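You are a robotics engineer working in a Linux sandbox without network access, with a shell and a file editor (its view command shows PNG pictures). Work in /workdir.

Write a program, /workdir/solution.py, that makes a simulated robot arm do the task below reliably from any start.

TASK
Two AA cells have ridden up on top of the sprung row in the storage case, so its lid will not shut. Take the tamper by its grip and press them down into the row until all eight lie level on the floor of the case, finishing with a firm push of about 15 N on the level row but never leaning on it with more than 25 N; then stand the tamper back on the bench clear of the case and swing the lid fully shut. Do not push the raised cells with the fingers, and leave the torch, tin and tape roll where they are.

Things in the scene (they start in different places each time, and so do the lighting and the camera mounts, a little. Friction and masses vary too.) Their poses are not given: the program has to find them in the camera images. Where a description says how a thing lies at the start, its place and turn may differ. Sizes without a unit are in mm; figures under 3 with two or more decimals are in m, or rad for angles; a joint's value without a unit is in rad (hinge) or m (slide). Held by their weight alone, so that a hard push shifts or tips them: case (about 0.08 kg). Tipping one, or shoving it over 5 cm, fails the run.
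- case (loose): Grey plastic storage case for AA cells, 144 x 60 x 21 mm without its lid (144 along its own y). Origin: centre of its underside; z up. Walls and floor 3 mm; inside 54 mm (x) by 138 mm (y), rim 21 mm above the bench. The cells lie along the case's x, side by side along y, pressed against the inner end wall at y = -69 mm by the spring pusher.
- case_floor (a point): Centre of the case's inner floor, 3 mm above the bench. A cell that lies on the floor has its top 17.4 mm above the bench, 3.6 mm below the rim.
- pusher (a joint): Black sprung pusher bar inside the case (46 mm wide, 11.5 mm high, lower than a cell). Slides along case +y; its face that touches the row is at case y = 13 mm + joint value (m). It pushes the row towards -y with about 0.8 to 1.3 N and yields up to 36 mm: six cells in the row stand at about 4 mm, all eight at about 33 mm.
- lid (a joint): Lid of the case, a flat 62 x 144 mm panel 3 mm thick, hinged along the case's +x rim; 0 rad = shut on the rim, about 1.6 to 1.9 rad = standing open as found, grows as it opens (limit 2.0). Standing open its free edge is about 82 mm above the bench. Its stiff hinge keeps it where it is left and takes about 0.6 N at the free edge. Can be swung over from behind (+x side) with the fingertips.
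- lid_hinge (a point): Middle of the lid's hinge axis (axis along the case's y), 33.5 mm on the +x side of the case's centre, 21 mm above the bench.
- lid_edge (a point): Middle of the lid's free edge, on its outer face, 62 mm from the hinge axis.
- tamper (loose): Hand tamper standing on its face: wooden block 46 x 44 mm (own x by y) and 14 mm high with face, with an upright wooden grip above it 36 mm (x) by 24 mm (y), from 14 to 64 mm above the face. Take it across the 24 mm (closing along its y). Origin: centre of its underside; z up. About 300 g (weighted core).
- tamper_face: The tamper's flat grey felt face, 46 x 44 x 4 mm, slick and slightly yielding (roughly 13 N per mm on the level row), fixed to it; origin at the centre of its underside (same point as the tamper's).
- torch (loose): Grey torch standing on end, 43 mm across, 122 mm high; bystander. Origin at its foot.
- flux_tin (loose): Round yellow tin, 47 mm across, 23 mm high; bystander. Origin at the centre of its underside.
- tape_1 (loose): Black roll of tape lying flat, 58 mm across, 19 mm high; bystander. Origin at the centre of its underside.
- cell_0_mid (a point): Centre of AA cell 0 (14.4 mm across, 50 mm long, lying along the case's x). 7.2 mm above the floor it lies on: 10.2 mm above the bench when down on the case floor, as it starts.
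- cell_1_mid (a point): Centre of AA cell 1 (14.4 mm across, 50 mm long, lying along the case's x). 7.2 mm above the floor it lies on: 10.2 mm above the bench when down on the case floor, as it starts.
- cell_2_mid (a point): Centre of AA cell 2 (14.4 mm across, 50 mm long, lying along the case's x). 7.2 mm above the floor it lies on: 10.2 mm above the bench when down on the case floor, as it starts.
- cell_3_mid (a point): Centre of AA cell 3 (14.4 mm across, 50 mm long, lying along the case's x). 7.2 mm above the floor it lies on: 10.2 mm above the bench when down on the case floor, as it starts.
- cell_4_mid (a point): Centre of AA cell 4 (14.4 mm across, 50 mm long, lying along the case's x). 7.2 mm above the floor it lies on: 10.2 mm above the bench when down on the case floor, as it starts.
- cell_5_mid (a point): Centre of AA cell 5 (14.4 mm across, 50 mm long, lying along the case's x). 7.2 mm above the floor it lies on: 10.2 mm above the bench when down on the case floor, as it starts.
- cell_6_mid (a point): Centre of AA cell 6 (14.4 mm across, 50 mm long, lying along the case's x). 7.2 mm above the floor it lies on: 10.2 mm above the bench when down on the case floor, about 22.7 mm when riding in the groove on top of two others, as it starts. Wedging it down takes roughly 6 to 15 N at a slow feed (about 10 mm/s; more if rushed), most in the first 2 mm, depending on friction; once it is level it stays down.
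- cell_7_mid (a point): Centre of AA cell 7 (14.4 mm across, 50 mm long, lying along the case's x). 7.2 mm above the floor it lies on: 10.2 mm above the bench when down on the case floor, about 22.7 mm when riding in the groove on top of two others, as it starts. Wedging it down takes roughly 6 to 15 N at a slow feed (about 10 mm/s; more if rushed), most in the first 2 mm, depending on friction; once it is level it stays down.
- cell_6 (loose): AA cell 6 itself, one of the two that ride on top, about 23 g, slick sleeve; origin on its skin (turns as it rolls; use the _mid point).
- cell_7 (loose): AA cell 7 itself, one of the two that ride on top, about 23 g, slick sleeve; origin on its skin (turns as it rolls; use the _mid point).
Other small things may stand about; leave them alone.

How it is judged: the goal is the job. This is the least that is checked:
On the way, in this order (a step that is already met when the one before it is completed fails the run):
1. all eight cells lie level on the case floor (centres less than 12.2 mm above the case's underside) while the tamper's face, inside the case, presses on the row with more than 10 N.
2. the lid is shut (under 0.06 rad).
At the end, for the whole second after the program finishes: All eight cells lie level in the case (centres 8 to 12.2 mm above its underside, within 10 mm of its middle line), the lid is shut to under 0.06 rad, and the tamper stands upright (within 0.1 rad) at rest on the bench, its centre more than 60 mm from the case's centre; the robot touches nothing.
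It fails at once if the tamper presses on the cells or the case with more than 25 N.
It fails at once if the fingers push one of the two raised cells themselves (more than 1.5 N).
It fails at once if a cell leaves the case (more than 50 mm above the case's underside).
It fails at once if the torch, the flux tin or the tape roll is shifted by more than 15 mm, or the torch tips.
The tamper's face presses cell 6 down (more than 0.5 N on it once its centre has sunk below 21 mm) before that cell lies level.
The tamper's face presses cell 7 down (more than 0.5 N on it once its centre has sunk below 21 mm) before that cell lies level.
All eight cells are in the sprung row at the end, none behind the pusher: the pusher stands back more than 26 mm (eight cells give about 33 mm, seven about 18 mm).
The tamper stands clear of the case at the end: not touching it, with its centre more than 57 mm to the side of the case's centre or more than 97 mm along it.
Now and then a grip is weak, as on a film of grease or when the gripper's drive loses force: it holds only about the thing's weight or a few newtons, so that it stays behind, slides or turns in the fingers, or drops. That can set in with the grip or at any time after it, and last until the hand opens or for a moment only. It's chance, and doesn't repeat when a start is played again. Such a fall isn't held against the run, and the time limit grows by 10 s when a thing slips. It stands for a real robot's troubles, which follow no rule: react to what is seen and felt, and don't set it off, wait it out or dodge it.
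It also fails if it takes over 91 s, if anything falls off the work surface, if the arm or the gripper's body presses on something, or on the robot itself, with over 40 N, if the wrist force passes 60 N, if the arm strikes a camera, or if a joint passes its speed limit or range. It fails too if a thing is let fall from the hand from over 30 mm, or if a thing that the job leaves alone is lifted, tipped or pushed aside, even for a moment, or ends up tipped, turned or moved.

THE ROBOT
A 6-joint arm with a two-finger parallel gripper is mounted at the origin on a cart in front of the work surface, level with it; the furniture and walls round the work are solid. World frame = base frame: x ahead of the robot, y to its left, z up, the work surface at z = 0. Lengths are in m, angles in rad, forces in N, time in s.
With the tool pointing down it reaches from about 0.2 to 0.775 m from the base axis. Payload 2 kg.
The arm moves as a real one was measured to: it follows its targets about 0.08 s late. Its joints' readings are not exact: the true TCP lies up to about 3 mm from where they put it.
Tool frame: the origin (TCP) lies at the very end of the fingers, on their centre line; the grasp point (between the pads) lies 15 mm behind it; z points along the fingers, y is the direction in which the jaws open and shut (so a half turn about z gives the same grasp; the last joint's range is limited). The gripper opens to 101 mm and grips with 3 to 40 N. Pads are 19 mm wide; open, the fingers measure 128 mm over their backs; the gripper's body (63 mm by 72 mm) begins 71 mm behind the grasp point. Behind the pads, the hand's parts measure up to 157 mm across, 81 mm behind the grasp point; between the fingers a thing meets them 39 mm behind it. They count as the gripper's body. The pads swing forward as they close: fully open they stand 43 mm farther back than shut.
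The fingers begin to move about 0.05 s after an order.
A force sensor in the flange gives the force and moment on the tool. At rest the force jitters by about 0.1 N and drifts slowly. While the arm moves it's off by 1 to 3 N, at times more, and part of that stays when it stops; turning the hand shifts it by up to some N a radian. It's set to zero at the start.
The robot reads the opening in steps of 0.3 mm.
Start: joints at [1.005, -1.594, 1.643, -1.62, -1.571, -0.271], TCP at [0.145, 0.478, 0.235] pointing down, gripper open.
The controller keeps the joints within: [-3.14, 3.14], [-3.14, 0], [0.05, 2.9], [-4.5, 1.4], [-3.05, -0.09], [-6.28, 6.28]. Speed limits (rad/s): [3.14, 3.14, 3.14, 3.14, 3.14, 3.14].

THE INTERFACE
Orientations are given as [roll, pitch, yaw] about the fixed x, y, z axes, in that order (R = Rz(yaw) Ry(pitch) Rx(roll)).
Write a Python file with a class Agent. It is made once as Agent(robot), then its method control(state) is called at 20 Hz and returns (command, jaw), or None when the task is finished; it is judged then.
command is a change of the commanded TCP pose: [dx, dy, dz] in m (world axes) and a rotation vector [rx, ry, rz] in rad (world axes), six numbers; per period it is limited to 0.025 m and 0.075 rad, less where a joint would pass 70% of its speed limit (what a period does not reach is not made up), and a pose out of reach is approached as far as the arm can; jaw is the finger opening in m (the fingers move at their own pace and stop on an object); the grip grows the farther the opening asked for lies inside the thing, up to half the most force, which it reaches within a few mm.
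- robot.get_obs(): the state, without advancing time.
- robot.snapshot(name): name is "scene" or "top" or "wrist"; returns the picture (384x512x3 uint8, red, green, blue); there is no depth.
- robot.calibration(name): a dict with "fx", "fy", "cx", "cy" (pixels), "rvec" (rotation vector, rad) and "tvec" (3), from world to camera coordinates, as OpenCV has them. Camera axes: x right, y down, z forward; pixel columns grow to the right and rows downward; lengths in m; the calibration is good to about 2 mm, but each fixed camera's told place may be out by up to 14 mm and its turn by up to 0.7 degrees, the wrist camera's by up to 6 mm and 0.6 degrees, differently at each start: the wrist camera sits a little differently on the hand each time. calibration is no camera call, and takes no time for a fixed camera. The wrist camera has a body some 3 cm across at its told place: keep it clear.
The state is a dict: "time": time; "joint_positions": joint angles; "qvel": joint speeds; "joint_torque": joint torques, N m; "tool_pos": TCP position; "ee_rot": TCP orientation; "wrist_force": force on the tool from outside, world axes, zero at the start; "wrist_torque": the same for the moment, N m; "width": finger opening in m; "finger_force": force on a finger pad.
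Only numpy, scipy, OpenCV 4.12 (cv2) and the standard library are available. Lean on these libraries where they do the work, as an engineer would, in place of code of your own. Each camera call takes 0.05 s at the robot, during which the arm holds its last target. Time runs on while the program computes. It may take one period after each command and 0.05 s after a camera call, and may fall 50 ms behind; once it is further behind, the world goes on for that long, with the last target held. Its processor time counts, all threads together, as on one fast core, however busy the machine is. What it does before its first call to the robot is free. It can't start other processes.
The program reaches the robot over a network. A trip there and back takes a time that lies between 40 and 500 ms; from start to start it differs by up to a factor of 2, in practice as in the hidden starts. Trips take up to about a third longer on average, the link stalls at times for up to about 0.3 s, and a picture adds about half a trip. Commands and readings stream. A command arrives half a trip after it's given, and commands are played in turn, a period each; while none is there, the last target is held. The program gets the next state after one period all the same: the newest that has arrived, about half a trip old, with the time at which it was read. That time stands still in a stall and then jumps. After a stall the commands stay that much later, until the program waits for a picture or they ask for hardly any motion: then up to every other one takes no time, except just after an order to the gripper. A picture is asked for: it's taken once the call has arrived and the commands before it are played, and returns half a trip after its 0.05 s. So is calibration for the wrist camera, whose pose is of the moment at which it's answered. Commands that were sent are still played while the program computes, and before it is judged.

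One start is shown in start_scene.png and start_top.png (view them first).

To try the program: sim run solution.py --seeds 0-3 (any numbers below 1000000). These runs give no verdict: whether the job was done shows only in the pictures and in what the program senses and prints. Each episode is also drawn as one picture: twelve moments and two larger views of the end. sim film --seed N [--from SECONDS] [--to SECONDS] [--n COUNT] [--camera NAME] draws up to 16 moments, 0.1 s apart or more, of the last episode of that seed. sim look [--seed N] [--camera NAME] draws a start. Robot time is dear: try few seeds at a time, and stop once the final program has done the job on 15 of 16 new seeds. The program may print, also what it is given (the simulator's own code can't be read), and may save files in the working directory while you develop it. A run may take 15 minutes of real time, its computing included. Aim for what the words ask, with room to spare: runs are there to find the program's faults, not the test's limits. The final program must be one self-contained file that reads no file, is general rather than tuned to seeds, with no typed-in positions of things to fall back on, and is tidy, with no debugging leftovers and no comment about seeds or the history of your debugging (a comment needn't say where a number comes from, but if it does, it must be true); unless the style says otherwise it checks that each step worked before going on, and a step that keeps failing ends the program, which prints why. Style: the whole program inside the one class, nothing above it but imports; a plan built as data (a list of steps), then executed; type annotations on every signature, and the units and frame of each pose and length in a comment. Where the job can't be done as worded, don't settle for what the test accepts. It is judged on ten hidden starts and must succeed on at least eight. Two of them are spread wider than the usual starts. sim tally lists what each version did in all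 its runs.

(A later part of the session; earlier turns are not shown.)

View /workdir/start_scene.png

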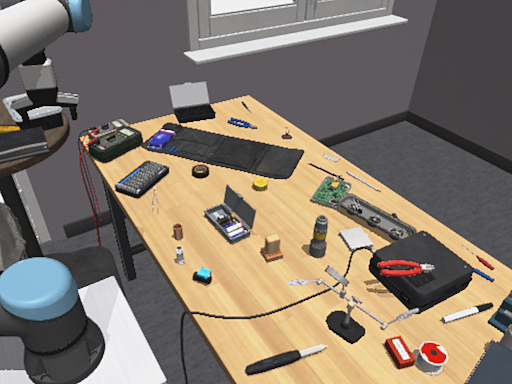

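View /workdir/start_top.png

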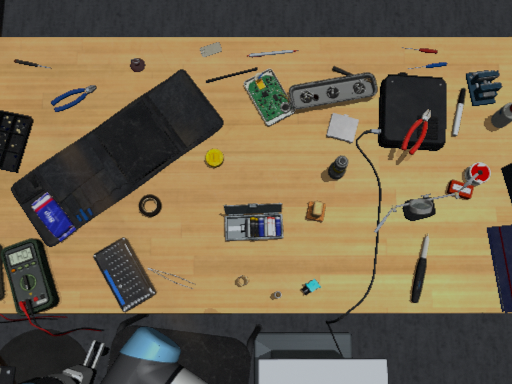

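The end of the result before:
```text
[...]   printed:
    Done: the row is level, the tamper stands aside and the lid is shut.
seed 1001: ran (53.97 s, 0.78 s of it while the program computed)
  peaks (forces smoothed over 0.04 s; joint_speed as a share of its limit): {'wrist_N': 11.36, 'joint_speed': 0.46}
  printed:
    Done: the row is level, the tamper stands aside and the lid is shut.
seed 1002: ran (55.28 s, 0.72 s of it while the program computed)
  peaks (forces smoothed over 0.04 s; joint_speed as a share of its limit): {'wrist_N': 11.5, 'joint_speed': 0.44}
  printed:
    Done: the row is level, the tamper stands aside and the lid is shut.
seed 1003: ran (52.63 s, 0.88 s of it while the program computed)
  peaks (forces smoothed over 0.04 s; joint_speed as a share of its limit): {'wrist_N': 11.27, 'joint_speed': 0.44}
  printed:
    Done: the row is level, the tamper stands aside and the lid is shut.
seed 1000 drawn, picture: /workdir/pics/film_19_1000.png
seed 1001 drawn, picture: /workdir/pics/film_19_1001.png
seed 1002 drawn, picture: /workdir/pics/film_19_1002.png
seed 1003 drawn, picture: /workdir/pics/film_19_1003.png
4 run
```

```bash
cd /workdir; cat > ends.py <<'E'
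import cv2,numpy as np,glob,sys
o=[]
for s in sys.argv[1:]:
    im=cv2.imread(sorted(glob.glob(f'pics/film_*_{s}.png'),key=lambda f:int(f.split('_')[1]))[-1])[675:]
    i=np.hstack([im[:,:600],im[100:400,760:1060].repeat(3,0).repeat(3,1)[::2,::2][:,:330]]); cv2.putText(i,s,(5,440),0,.9,(0,255,0),2); o.append(i)
cv2.imwrite('m.png',np.vstack([np.hstack(o[i:i+2]) for i in range(0,len(o),2)]))
E
python3 ends.py 1000 1001 1002 1003; sim film --seed 1002 --from 19 --to 40 --n 12 --camera wrist; sim tally | tail -12
```

View /workdir/m.png

```text
picture: /workdir/pics/part_0_1002.png
version 1, probe.py: 1 runs, on seeds 0; peak wrist force 1 N, highest fall 0 mm, largest shift of a thing to be left alone 0 mm
version 2, probe2.py: 4 runs, on seeds 0,2,15,25; peak wrist force 4 N, highest fall 0 mm, largest shift of a thing to be left alone 0 mm
version 3, dev.py: 1 runs, on seeds 1; peak wrist force 12 N, highest fall 0 mm, largest shift of a thing to be left alone 0 mm
version 4, dev.py: 3 runs, on seeds 2,14,32; peak wrist force 16 N, highest fall 2 mm, largest shift of a thing to be left alone 0 mm
version 5, dev.py: 1 runs, on seeds 24; peak wrist force 13 N, highest fall 6 mm, largest shift of a thing to be left alone 0 mm
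version 6, dev.py: 1 runs, on seeds 20; peak wrist force 15 N, highest fall 14 mm, largest shift of a thing to be left alone 0 mm
version 7, dev.py: 1 runs, on seeds 47; peak wrist force 18 N, highest fall 7 mm, largest shift of a thing to be left alone 0 mm
version 8, dev.py: 1 runs, on seeds 44; peak wrist force 14 N, highest fall 0 mm, largest shift of a thing to be left alone 0 mm
version 9, dev.py: 1 runs, on seeds 11; peak wrist force 18 N, highest fall 6 mm, largest shift of a thing to be left alone 0 mm
version 10, dev.py: 1 runs, on seeds 9; peak wrist force 15 N, highest fall 26 mm, largest shift of a thing to be left alone 0 mm
version 11, solution.py as it stands: 4 runs, on seeds 1000-1003; peak wrist force 12 N, highest fall 0 mm, largest shift of a thing to be left alone 0 mm
```

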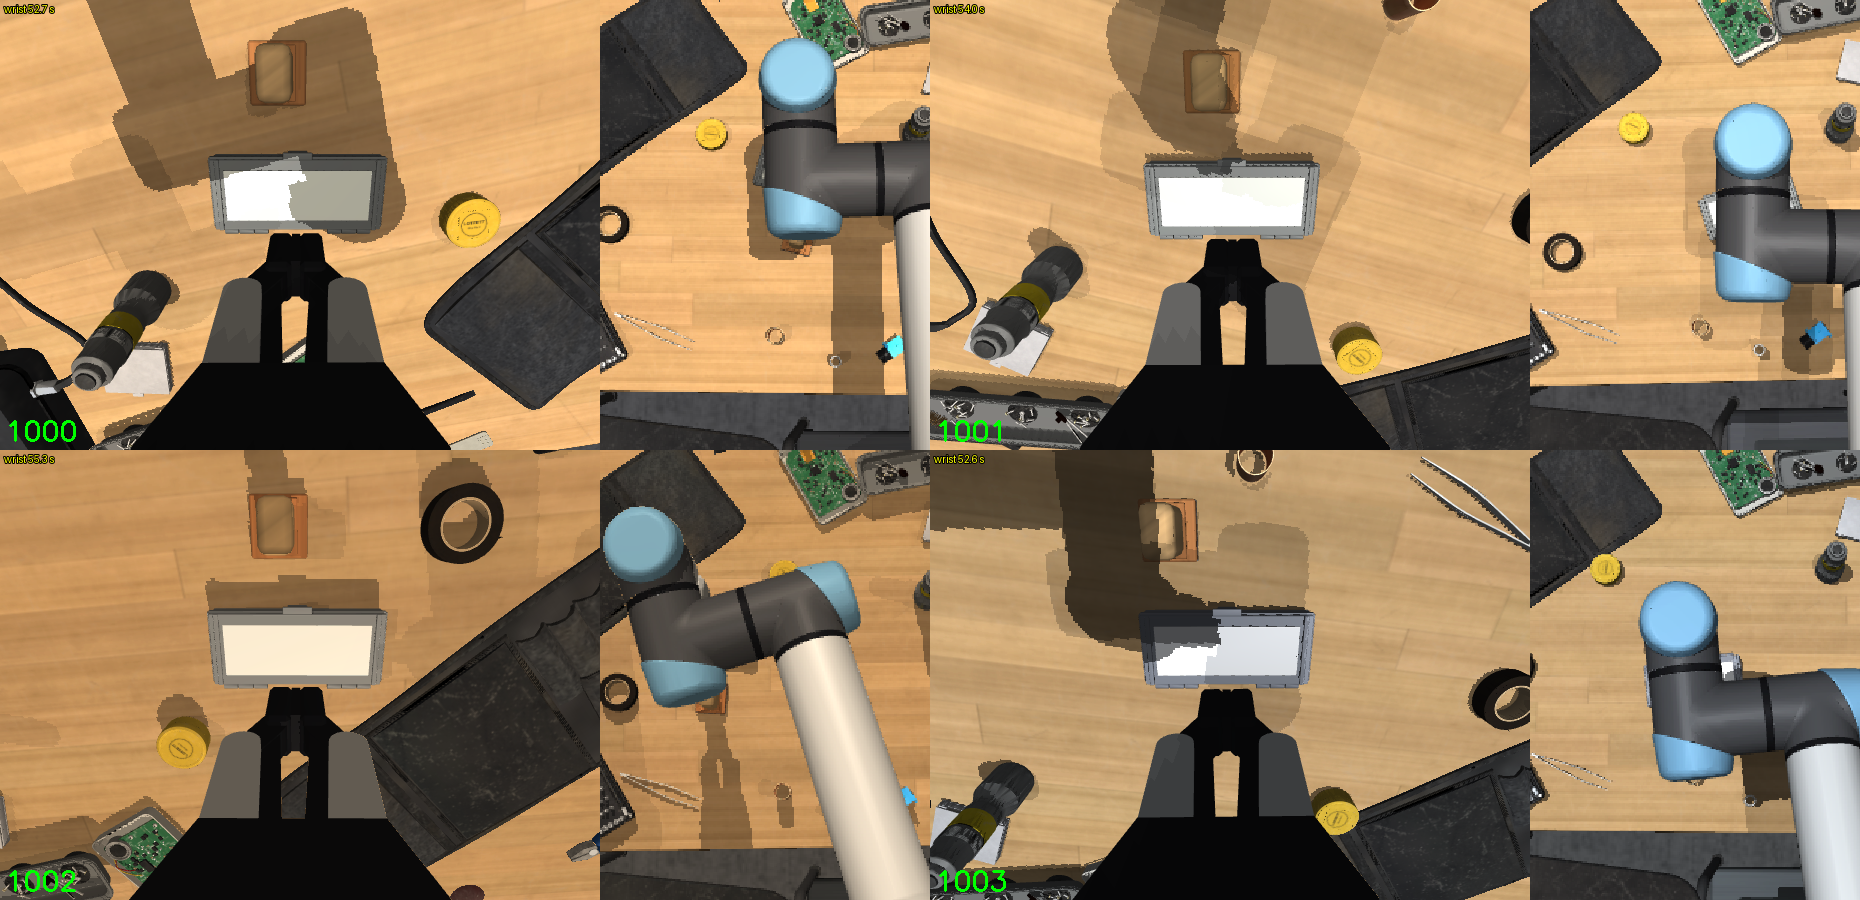

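```bash
cd /workdir; sim tally | tail -2; sim run solution.py --seeds 1004-1009 | grep -v drawn; python3 ends.py 1004 1005 1006 1007 1008 1009
```

View /workdir/m.png

View /workdir/pics/part_0_1002.png

```text
version 10, dev.py: 1 runs, on seeds 9; peak wrist force 15 N, highest fall 26 mm, largest shift of a thing to be left alone 0 mm
version 11, solution.py as it stands: 4 runs, on seeds 1000-1003; peak wrist force 12 N, highest fall 0 mm, largest shift of a thing to be left alone 0 mm
seed 1004: ran (52.73 s, 1.2 s of it while the program computed)
  peaks (forces smoothed over 0.04 s; joint_speed as a share of its limit): {'wrist_N': 12.0, 'joint_speed': 0.45}
  printed:
    Done: the row is level, the tamper stands aside and the lid is shut.
seed 1005: ran (57.5 s, 0.88 s of it while the program computed)
  peaks (forces smoothed over 0.04 s; joint_speed as a share of its limit): {'wrist_N': 11.57, 'joint_speed': 0.45}
  printed:
    Done: the row is level, the tamper stands aside and the lid is shut.
seed 1006: ran (53.49 s, 0.91 s of it while the program computed)
  peaks (forces smoothed over 0.04 s; joint_speed as a share of its limit): {'wrist_N': 12.51, 'joint_speed': 0.5}
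  printed:
    Done: the row is level, the tamper stands aside and the lid is shut.
seed 1007: ran (55.34 s, 1.09 s of it while the program computed)
  peaks (forces smoothed over 0.04 s; joint_speed as a share of its limit): {'wrist_N': 12.12, 'joint_speed': 0.44}
  printed:
    Done: the row is level, the tamper stands aside and the lid is shut.
seed 1008: ran (55.13 s, 0.89 s of it while the program computed)
  peaks (forces smoothed over 0.04 s; joint_speed as a share of its limit): {'wrist_N': 12.29, 'joint_speed': 0.44}
  printed:
    Done: the row is level, the tamper stands aside and the lid is shut.
seed 1009: ran (53.24 s, 1.1 s of it while the program computed)
  peaks (forces smoothed over 0.04 s; joint_speed as a share of its limit): {'wrist_N': 11.0, 'joint_speed': 0.44}
  printed:
    Done: the row is level, the tamper stands aside and the lid is shut.
6 run
```

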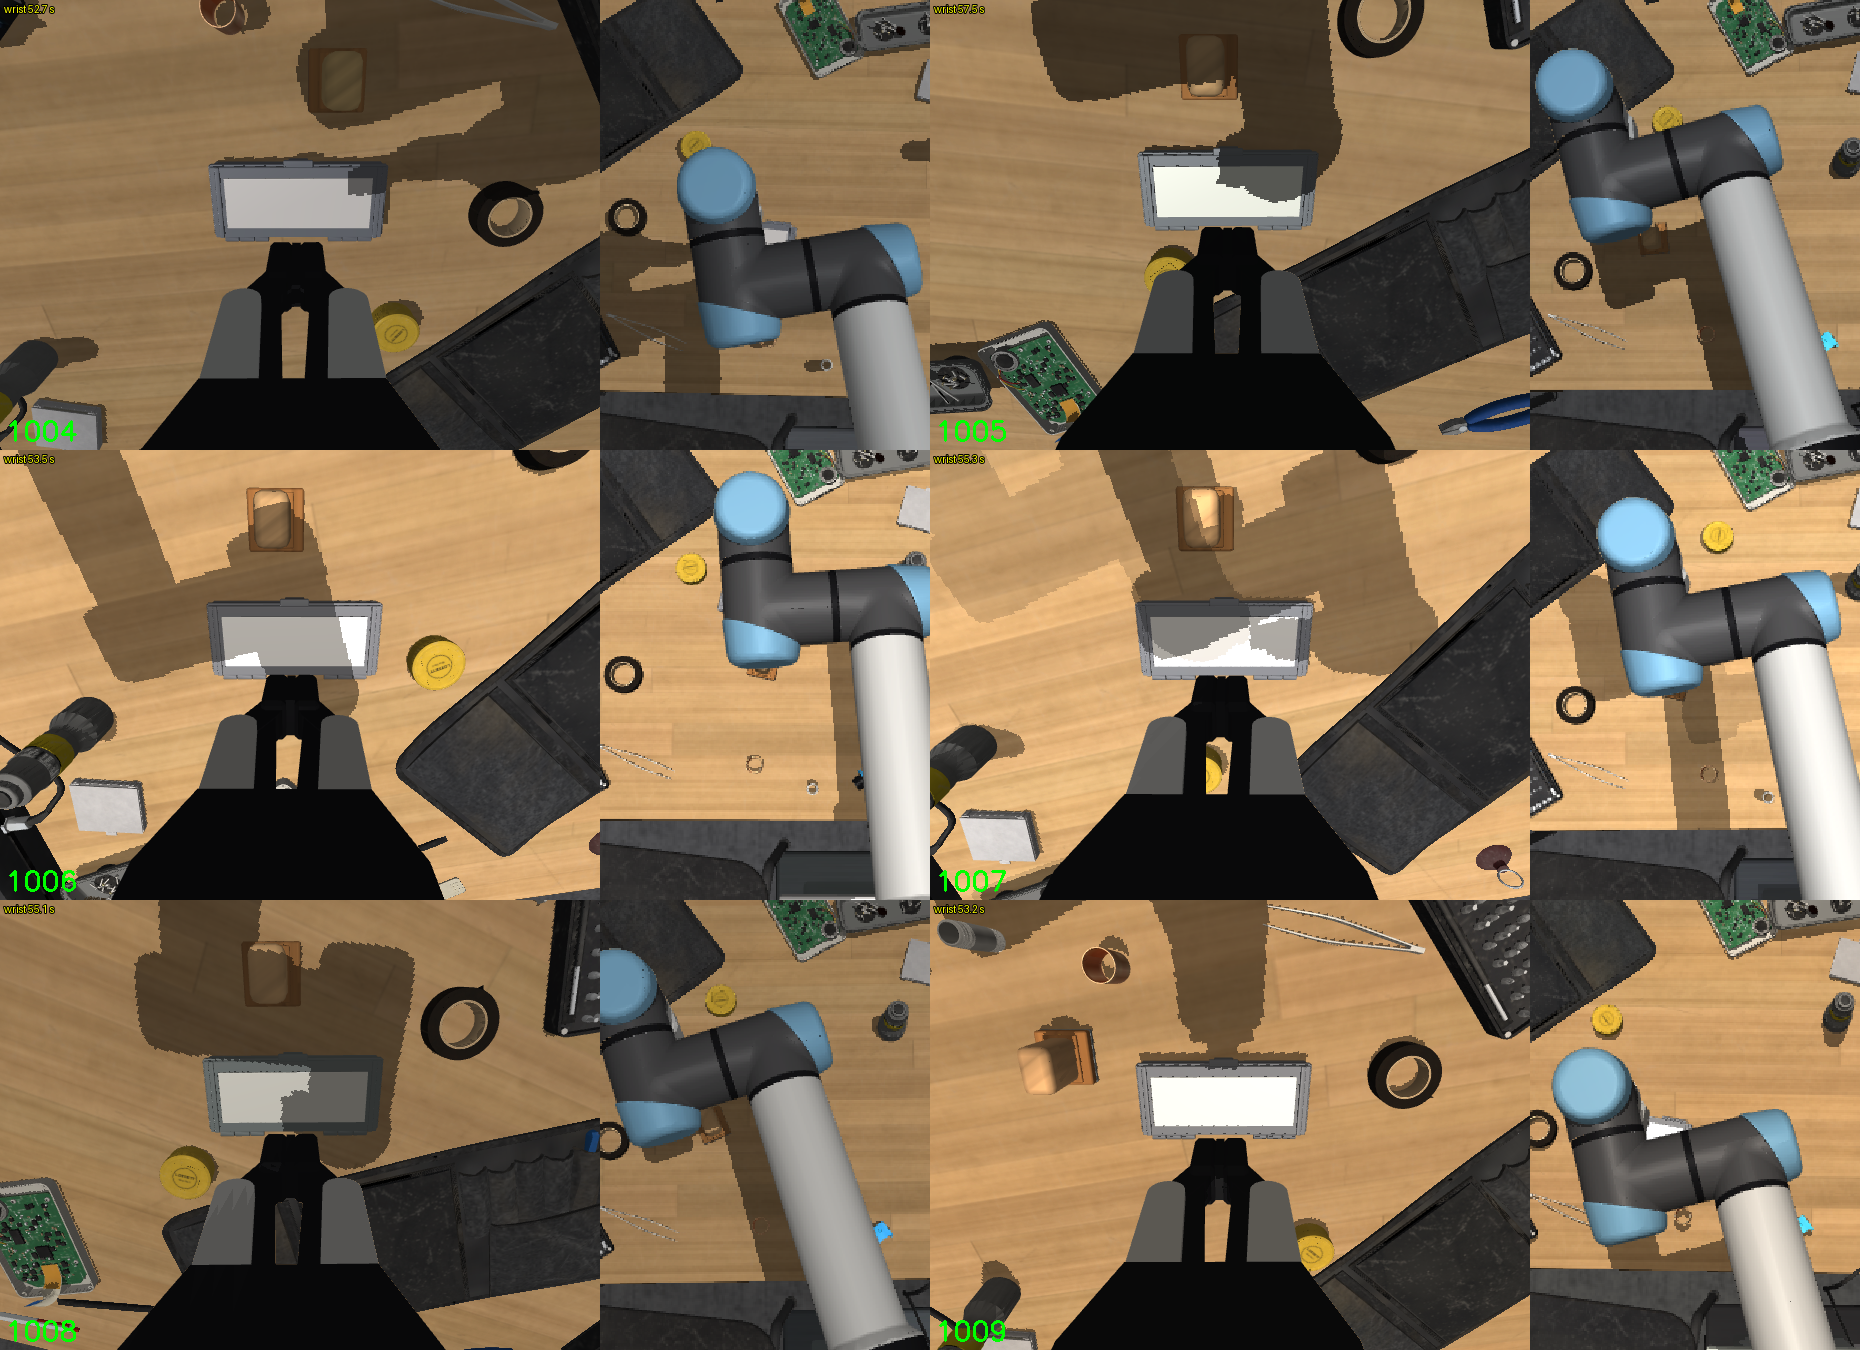

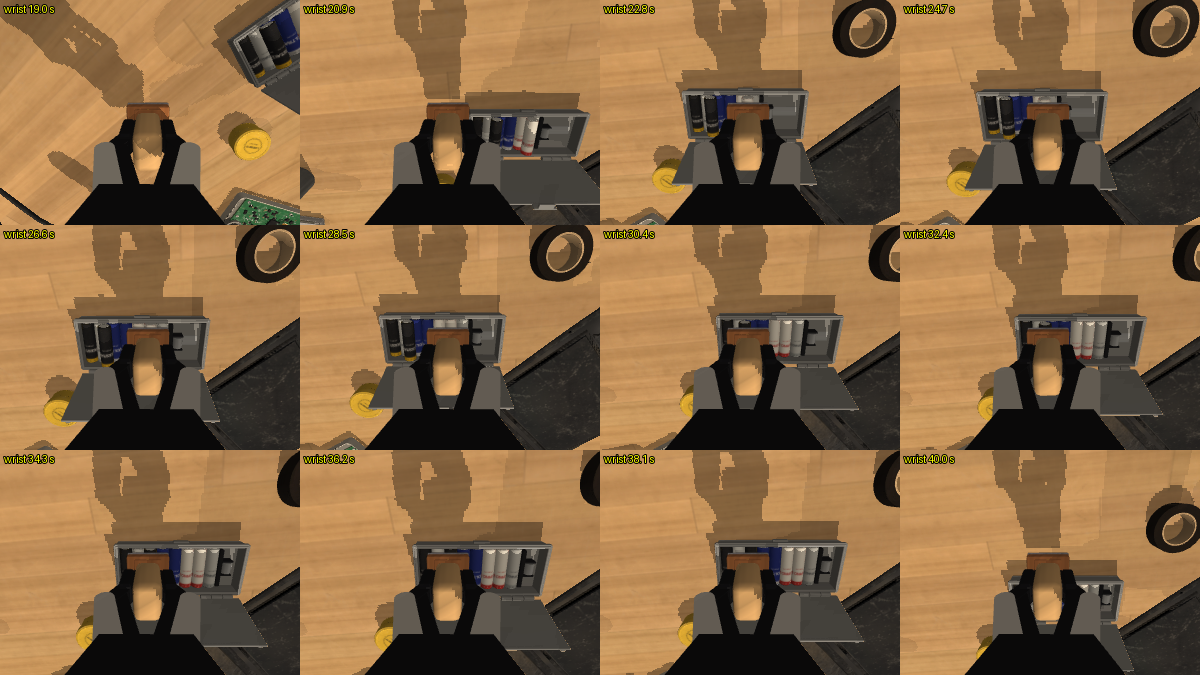

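```bash
cd /workdir; sim run solution.py --seeds 1010-1015 | grep -v drawn; python3 ends.py 1010 1011 1012 1013 1014 1015; sim tally | tail -1; grep -n -i -E 'seed|debug|dbg|open\(|pickle' solution.py; head -14 solution.py
```

View /workdir/m.png

```text
seed 1010: ran (57.16 s, 0.82 s of it while the program computed)
  peaks (forces smoothed over 0.04 s; joint_speed as a share of its limit): {'wrist_N': 11.47, 'joint_speed': 0.48}
  printed:
    Done: the row is level, the tamper stands aside and the lid is shut.
seed 1011: ran (55.75 s, 1.02 s of it while the program computed)
  peaks (forces smoothed over 0.04 s; joint_speed as a share of its limit): {'wrist_N': 12.49, 'joint_speed': 0.44}
  printed:
    Done: the row is level, the tamper stands aside and the lid is shut.
seed 1012: ran (61.99 s, 0.85 s of it while the program computed)
  peaks (forces smoothed over 0.04 s; joint_speed as a share of its limit): {'wrist_N': 11.96, 'joint_speed': 0.48}
  printed:
    16.7 s: the tamper slips in the fingers
    Done: the row is level, the tamper stands aside and the lid is shut.
seed 1013: ran (57.77 s, 1.07 s of it while the program computed)
  peaks (forces smoothed over 0.04 s; joint_speed as a share of its limit): {'wrist_N': 11.64, 'joint_speed': 0.44}
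  printed:
    Done: the row is level, the tamper stands aside and the lid is shut.
seed 1014: ran (51.28 s, 0.81 s of it while the program computed)
  peaks (forces smoothed over 0.04 s; joint_speed as a share of its limit): {'wrist_N': 11.73, 'joint_speed': 0.51}
  printed:
    Done: the row is level, the tamper stands aside and the lid is shut.
seed 1015: ran (56.31 s, 0.68 s of it while the program computed)
  peaks (forces smoothed over 0.04 s; joint_speed as a share of its limit): {'wrist_N': 12.15, 'joint_speed': 0.45}
  printed:
    Done: the row is level, the tamper stands aside and the lid is shut.
6 run
version 11, solution.py as it stands: 16 runs, on seeds 1000-1015; peak wrist force 12 N, highest fall 0 mm, largest shift of a thing to be left alone 4 mm
from __future__ import annotations

import itertools
from collections.abc import Callable, Generator
from operator import itemgetter
from typing import Any, NamedTuple

import cv2
import numpy as np
from scipy.ndimage import distance_transform_edt, map_coordinates
from scipy.optimize import least_squares
from scipy.spatial.transform import Rotation
from scipy.special import expit
```

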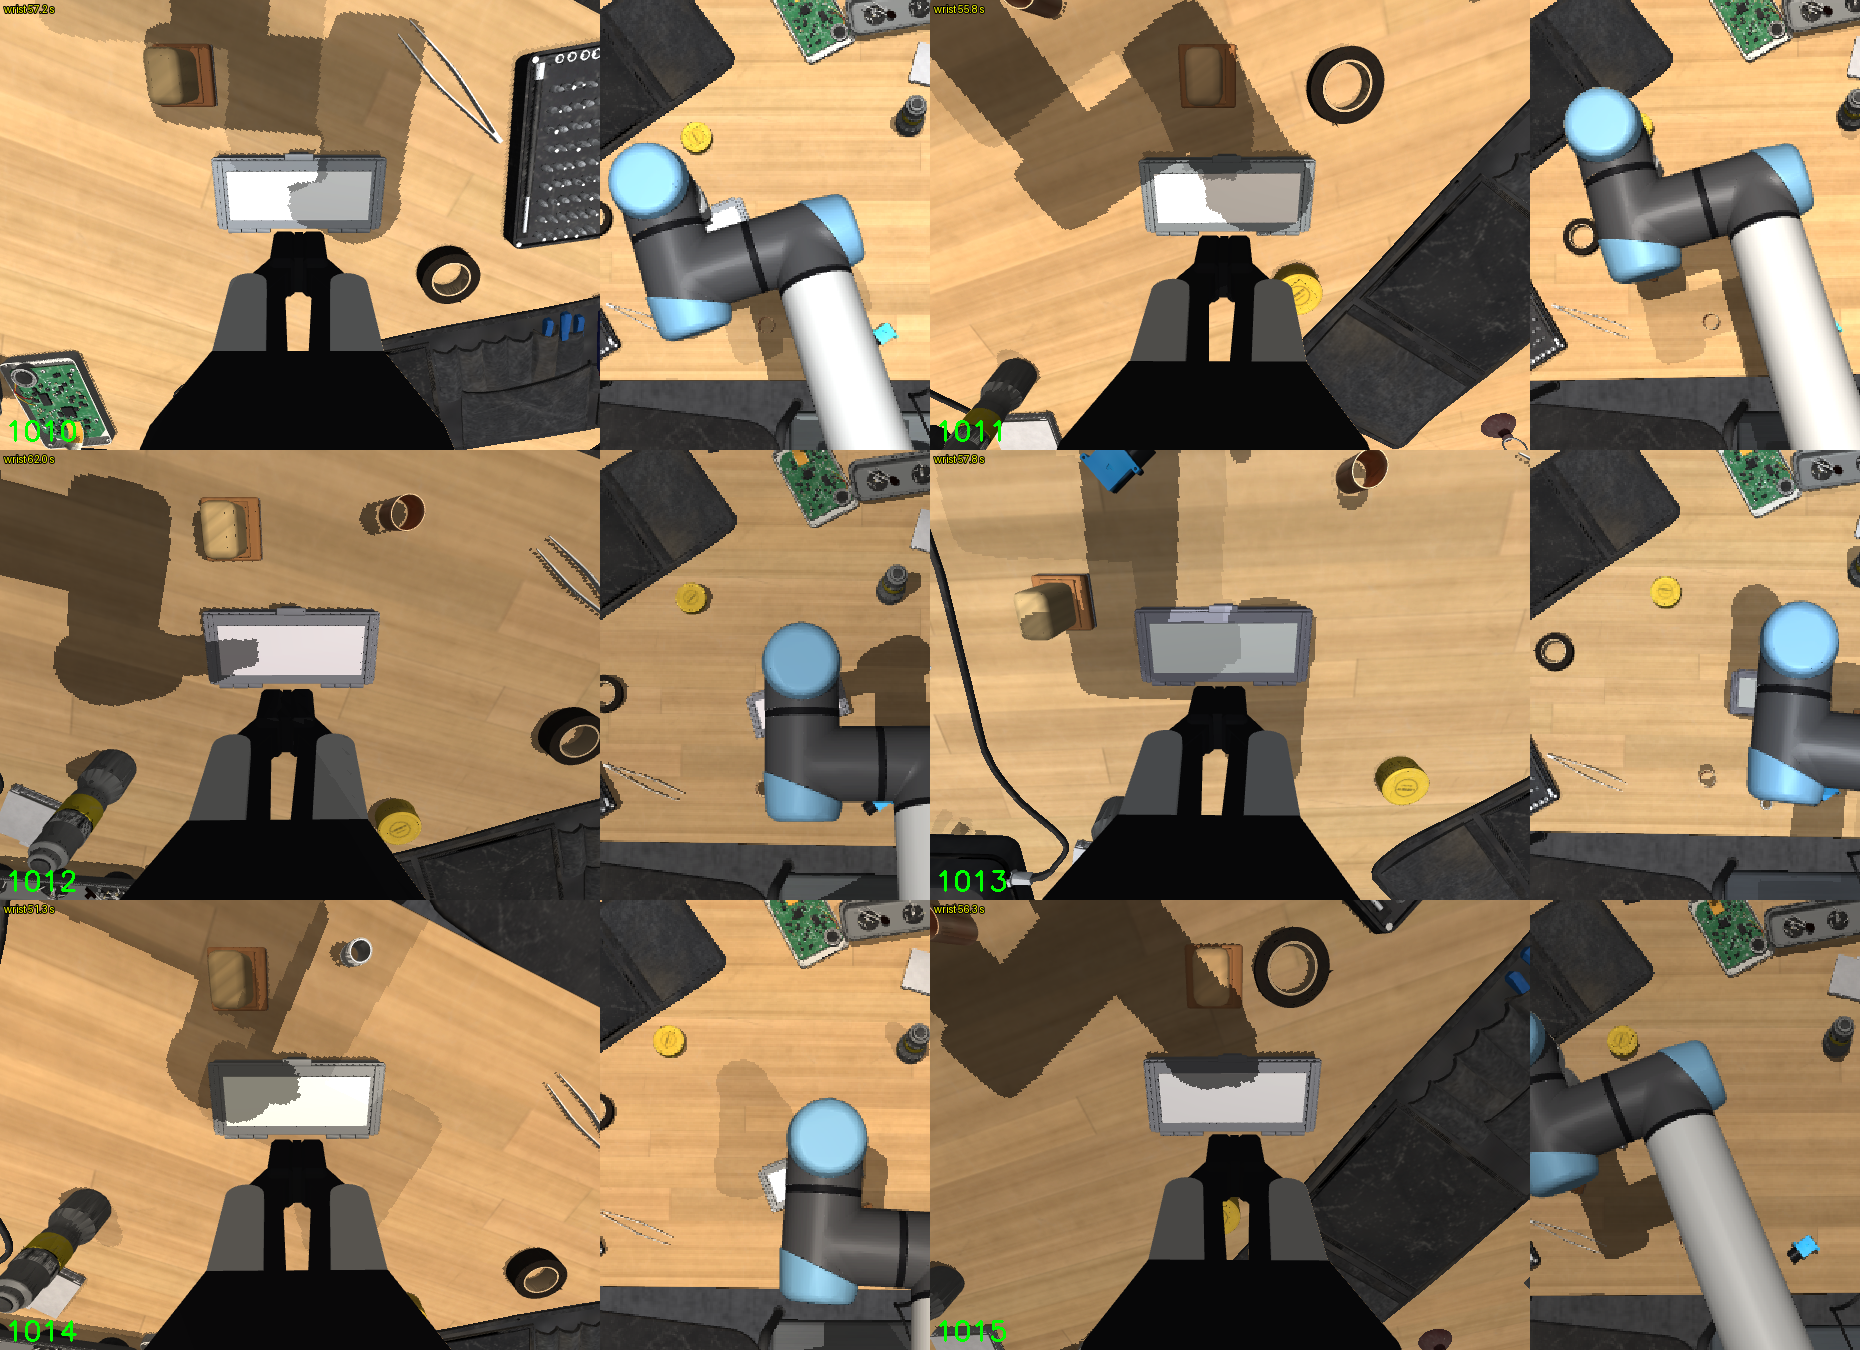

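```bash
cd /workdir; cat > shift.py <<'E'
import subprocess,cv2,numpy as np,sys,glob
o=[]
for s in sys.argv[1:]:
    p=subprocess.run(f'sim film --seed {s} --n 2 --camera scene'.split(),capture_output=True,text=True).stdout.split()[-1]
    im=cv2.imread(p); print(s,p,im.shape); o.append(im)
pk=[]
for s,im in zip(sys.argv[1:],o):
    w=im.shape[1]//2 if im.shape[1]<2*im.shape[0]*4/3+5 else int(im.shape[0]*4/3); a,b=im[:,:w],im[:,w:2*w]
    d=np.dstack([cv2.cvtColor(x,cv2.COLOR_BGR2GRAY) for x in (a,a,b)]); h=d.shape[0]
    d=cv2.resize(d[int(h*.3):int(h*.82),int(w*.25):int(w*.75)],(620,484),interpolation=cv2.INTER_CUBIC); cv2.putText(d,s,(5,25),0,.9,(0,255,0),2); pk.append(d)
cv2.imwrite('m.png',np.vstack([np.hstack(pk[i:i+3]) for i in range(0,len(pk),3)]))
E
python3 shift.py $(seq 1004 1015)
```

View /workdir/m.png

```text
1004 /workdir/pics/part_1_1004.png (450, 1200, 3)
1005 /workdir/pics/part_2_1005.png (450, 1200, 3)
1006 /workdir/pics/part_3_1006.png (450, 1200, 3)
1007 /workdir/pics/part_4_1007.png (450, 1200, 3)
1008 /workdir/pics/part_5_1008.png (450, 1200, 3)
1009 /workdir/pics/part_6_1009.png (450, 1200, 3)
1010 /workdir/pics/part_7_1010.png (450, 1200, 3)
1011 /workdir/pics/part_8_1011.png (450, 1200, 3)
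1012 /workdir/pics/part_9_1012.png (450, 1200, 3)
1013 /workdir/pics/part_10_1013.png (450, 1200, 3)
1014 /workdir/pics/part_11_1014.png (450, 1200, 3)
1015 /workdir/pics/part_12_1015.png (450, 1200, 3)
```

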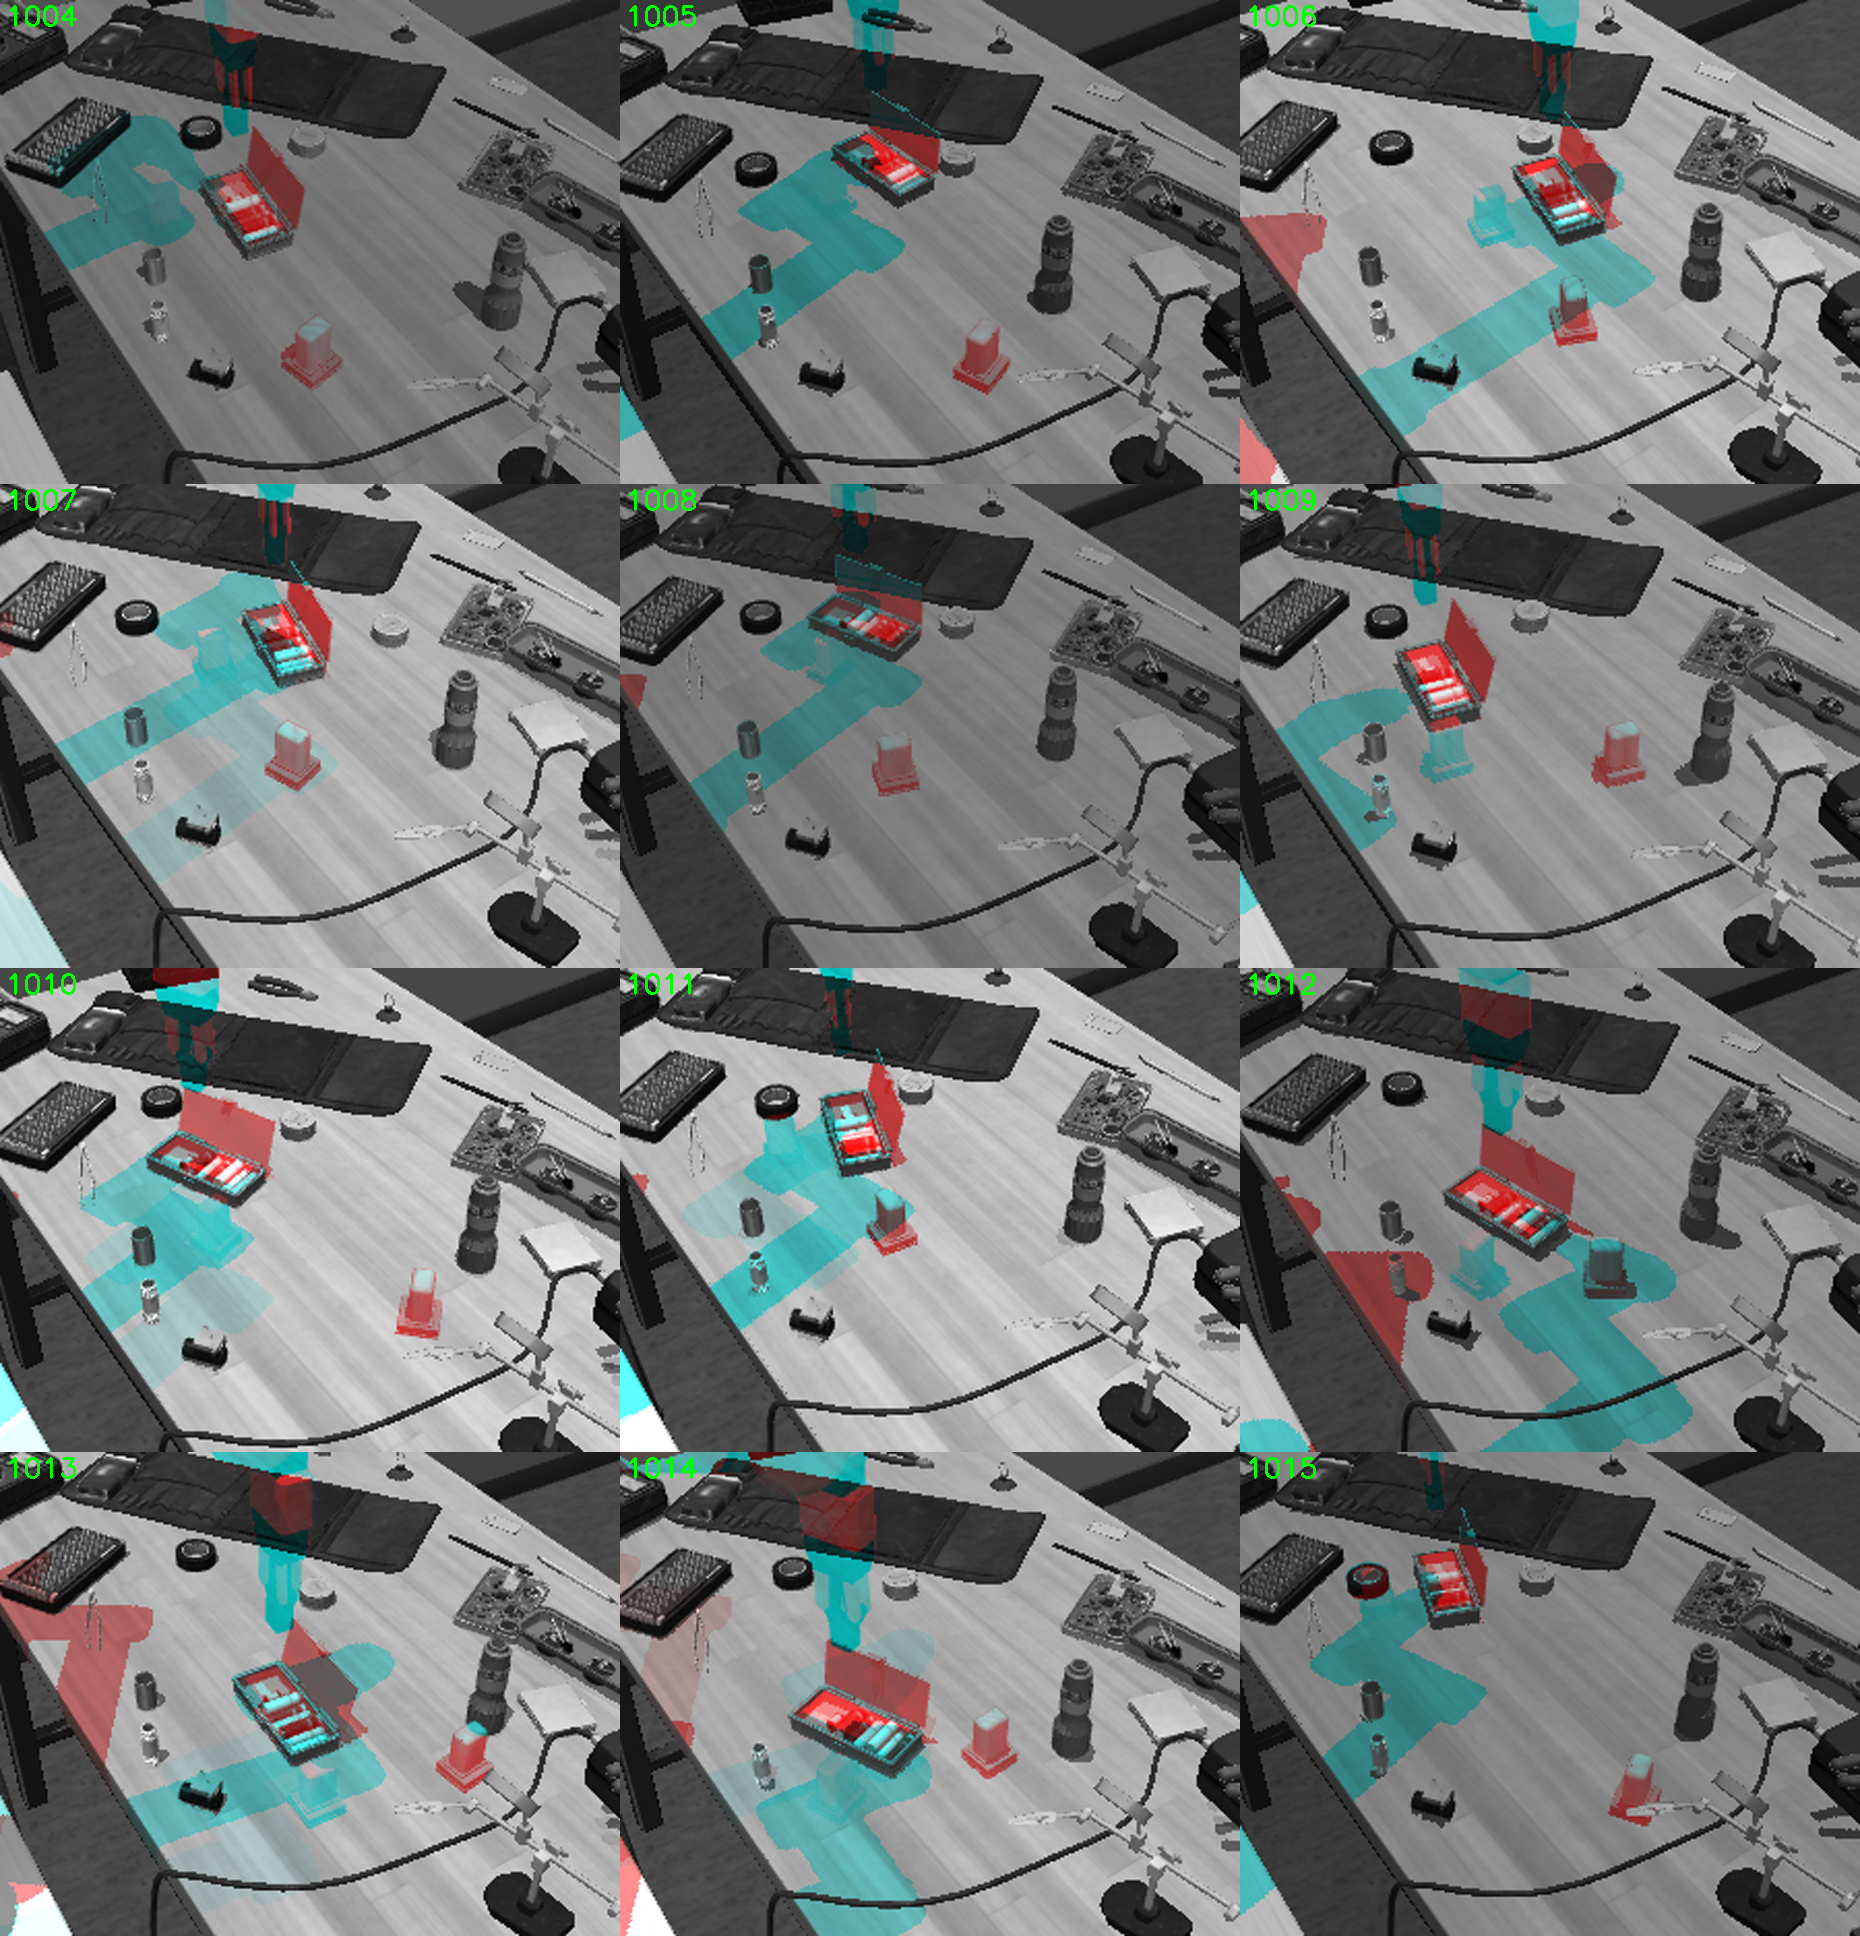

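```bash
cd /workdir; a=$(sim film --seed 1013 --from 10.5 --to 21 --n 16 --camera wrist | awk '{print $2}'); b=$(sim film --seed 1015 --from 38 --to 47 --n 12 --camera wrist| awk '{print $2}'); python3 -c "
import cv2,numpy as np
cv2.imwrite('m.png',cv2.resize(cv2.imread('$a'),None,fx=1.5,fy=1.5,interpolation=cv2.INTER_CUBIC));cv2.imwrite('m2.png',cv2.resize(cv2.imread('$b'),None,fx=1.5,fy=1.5,interpolation=cv2.INTER_CUBIC))"
```

View /workdir/m.png

View /workdir/m2.png

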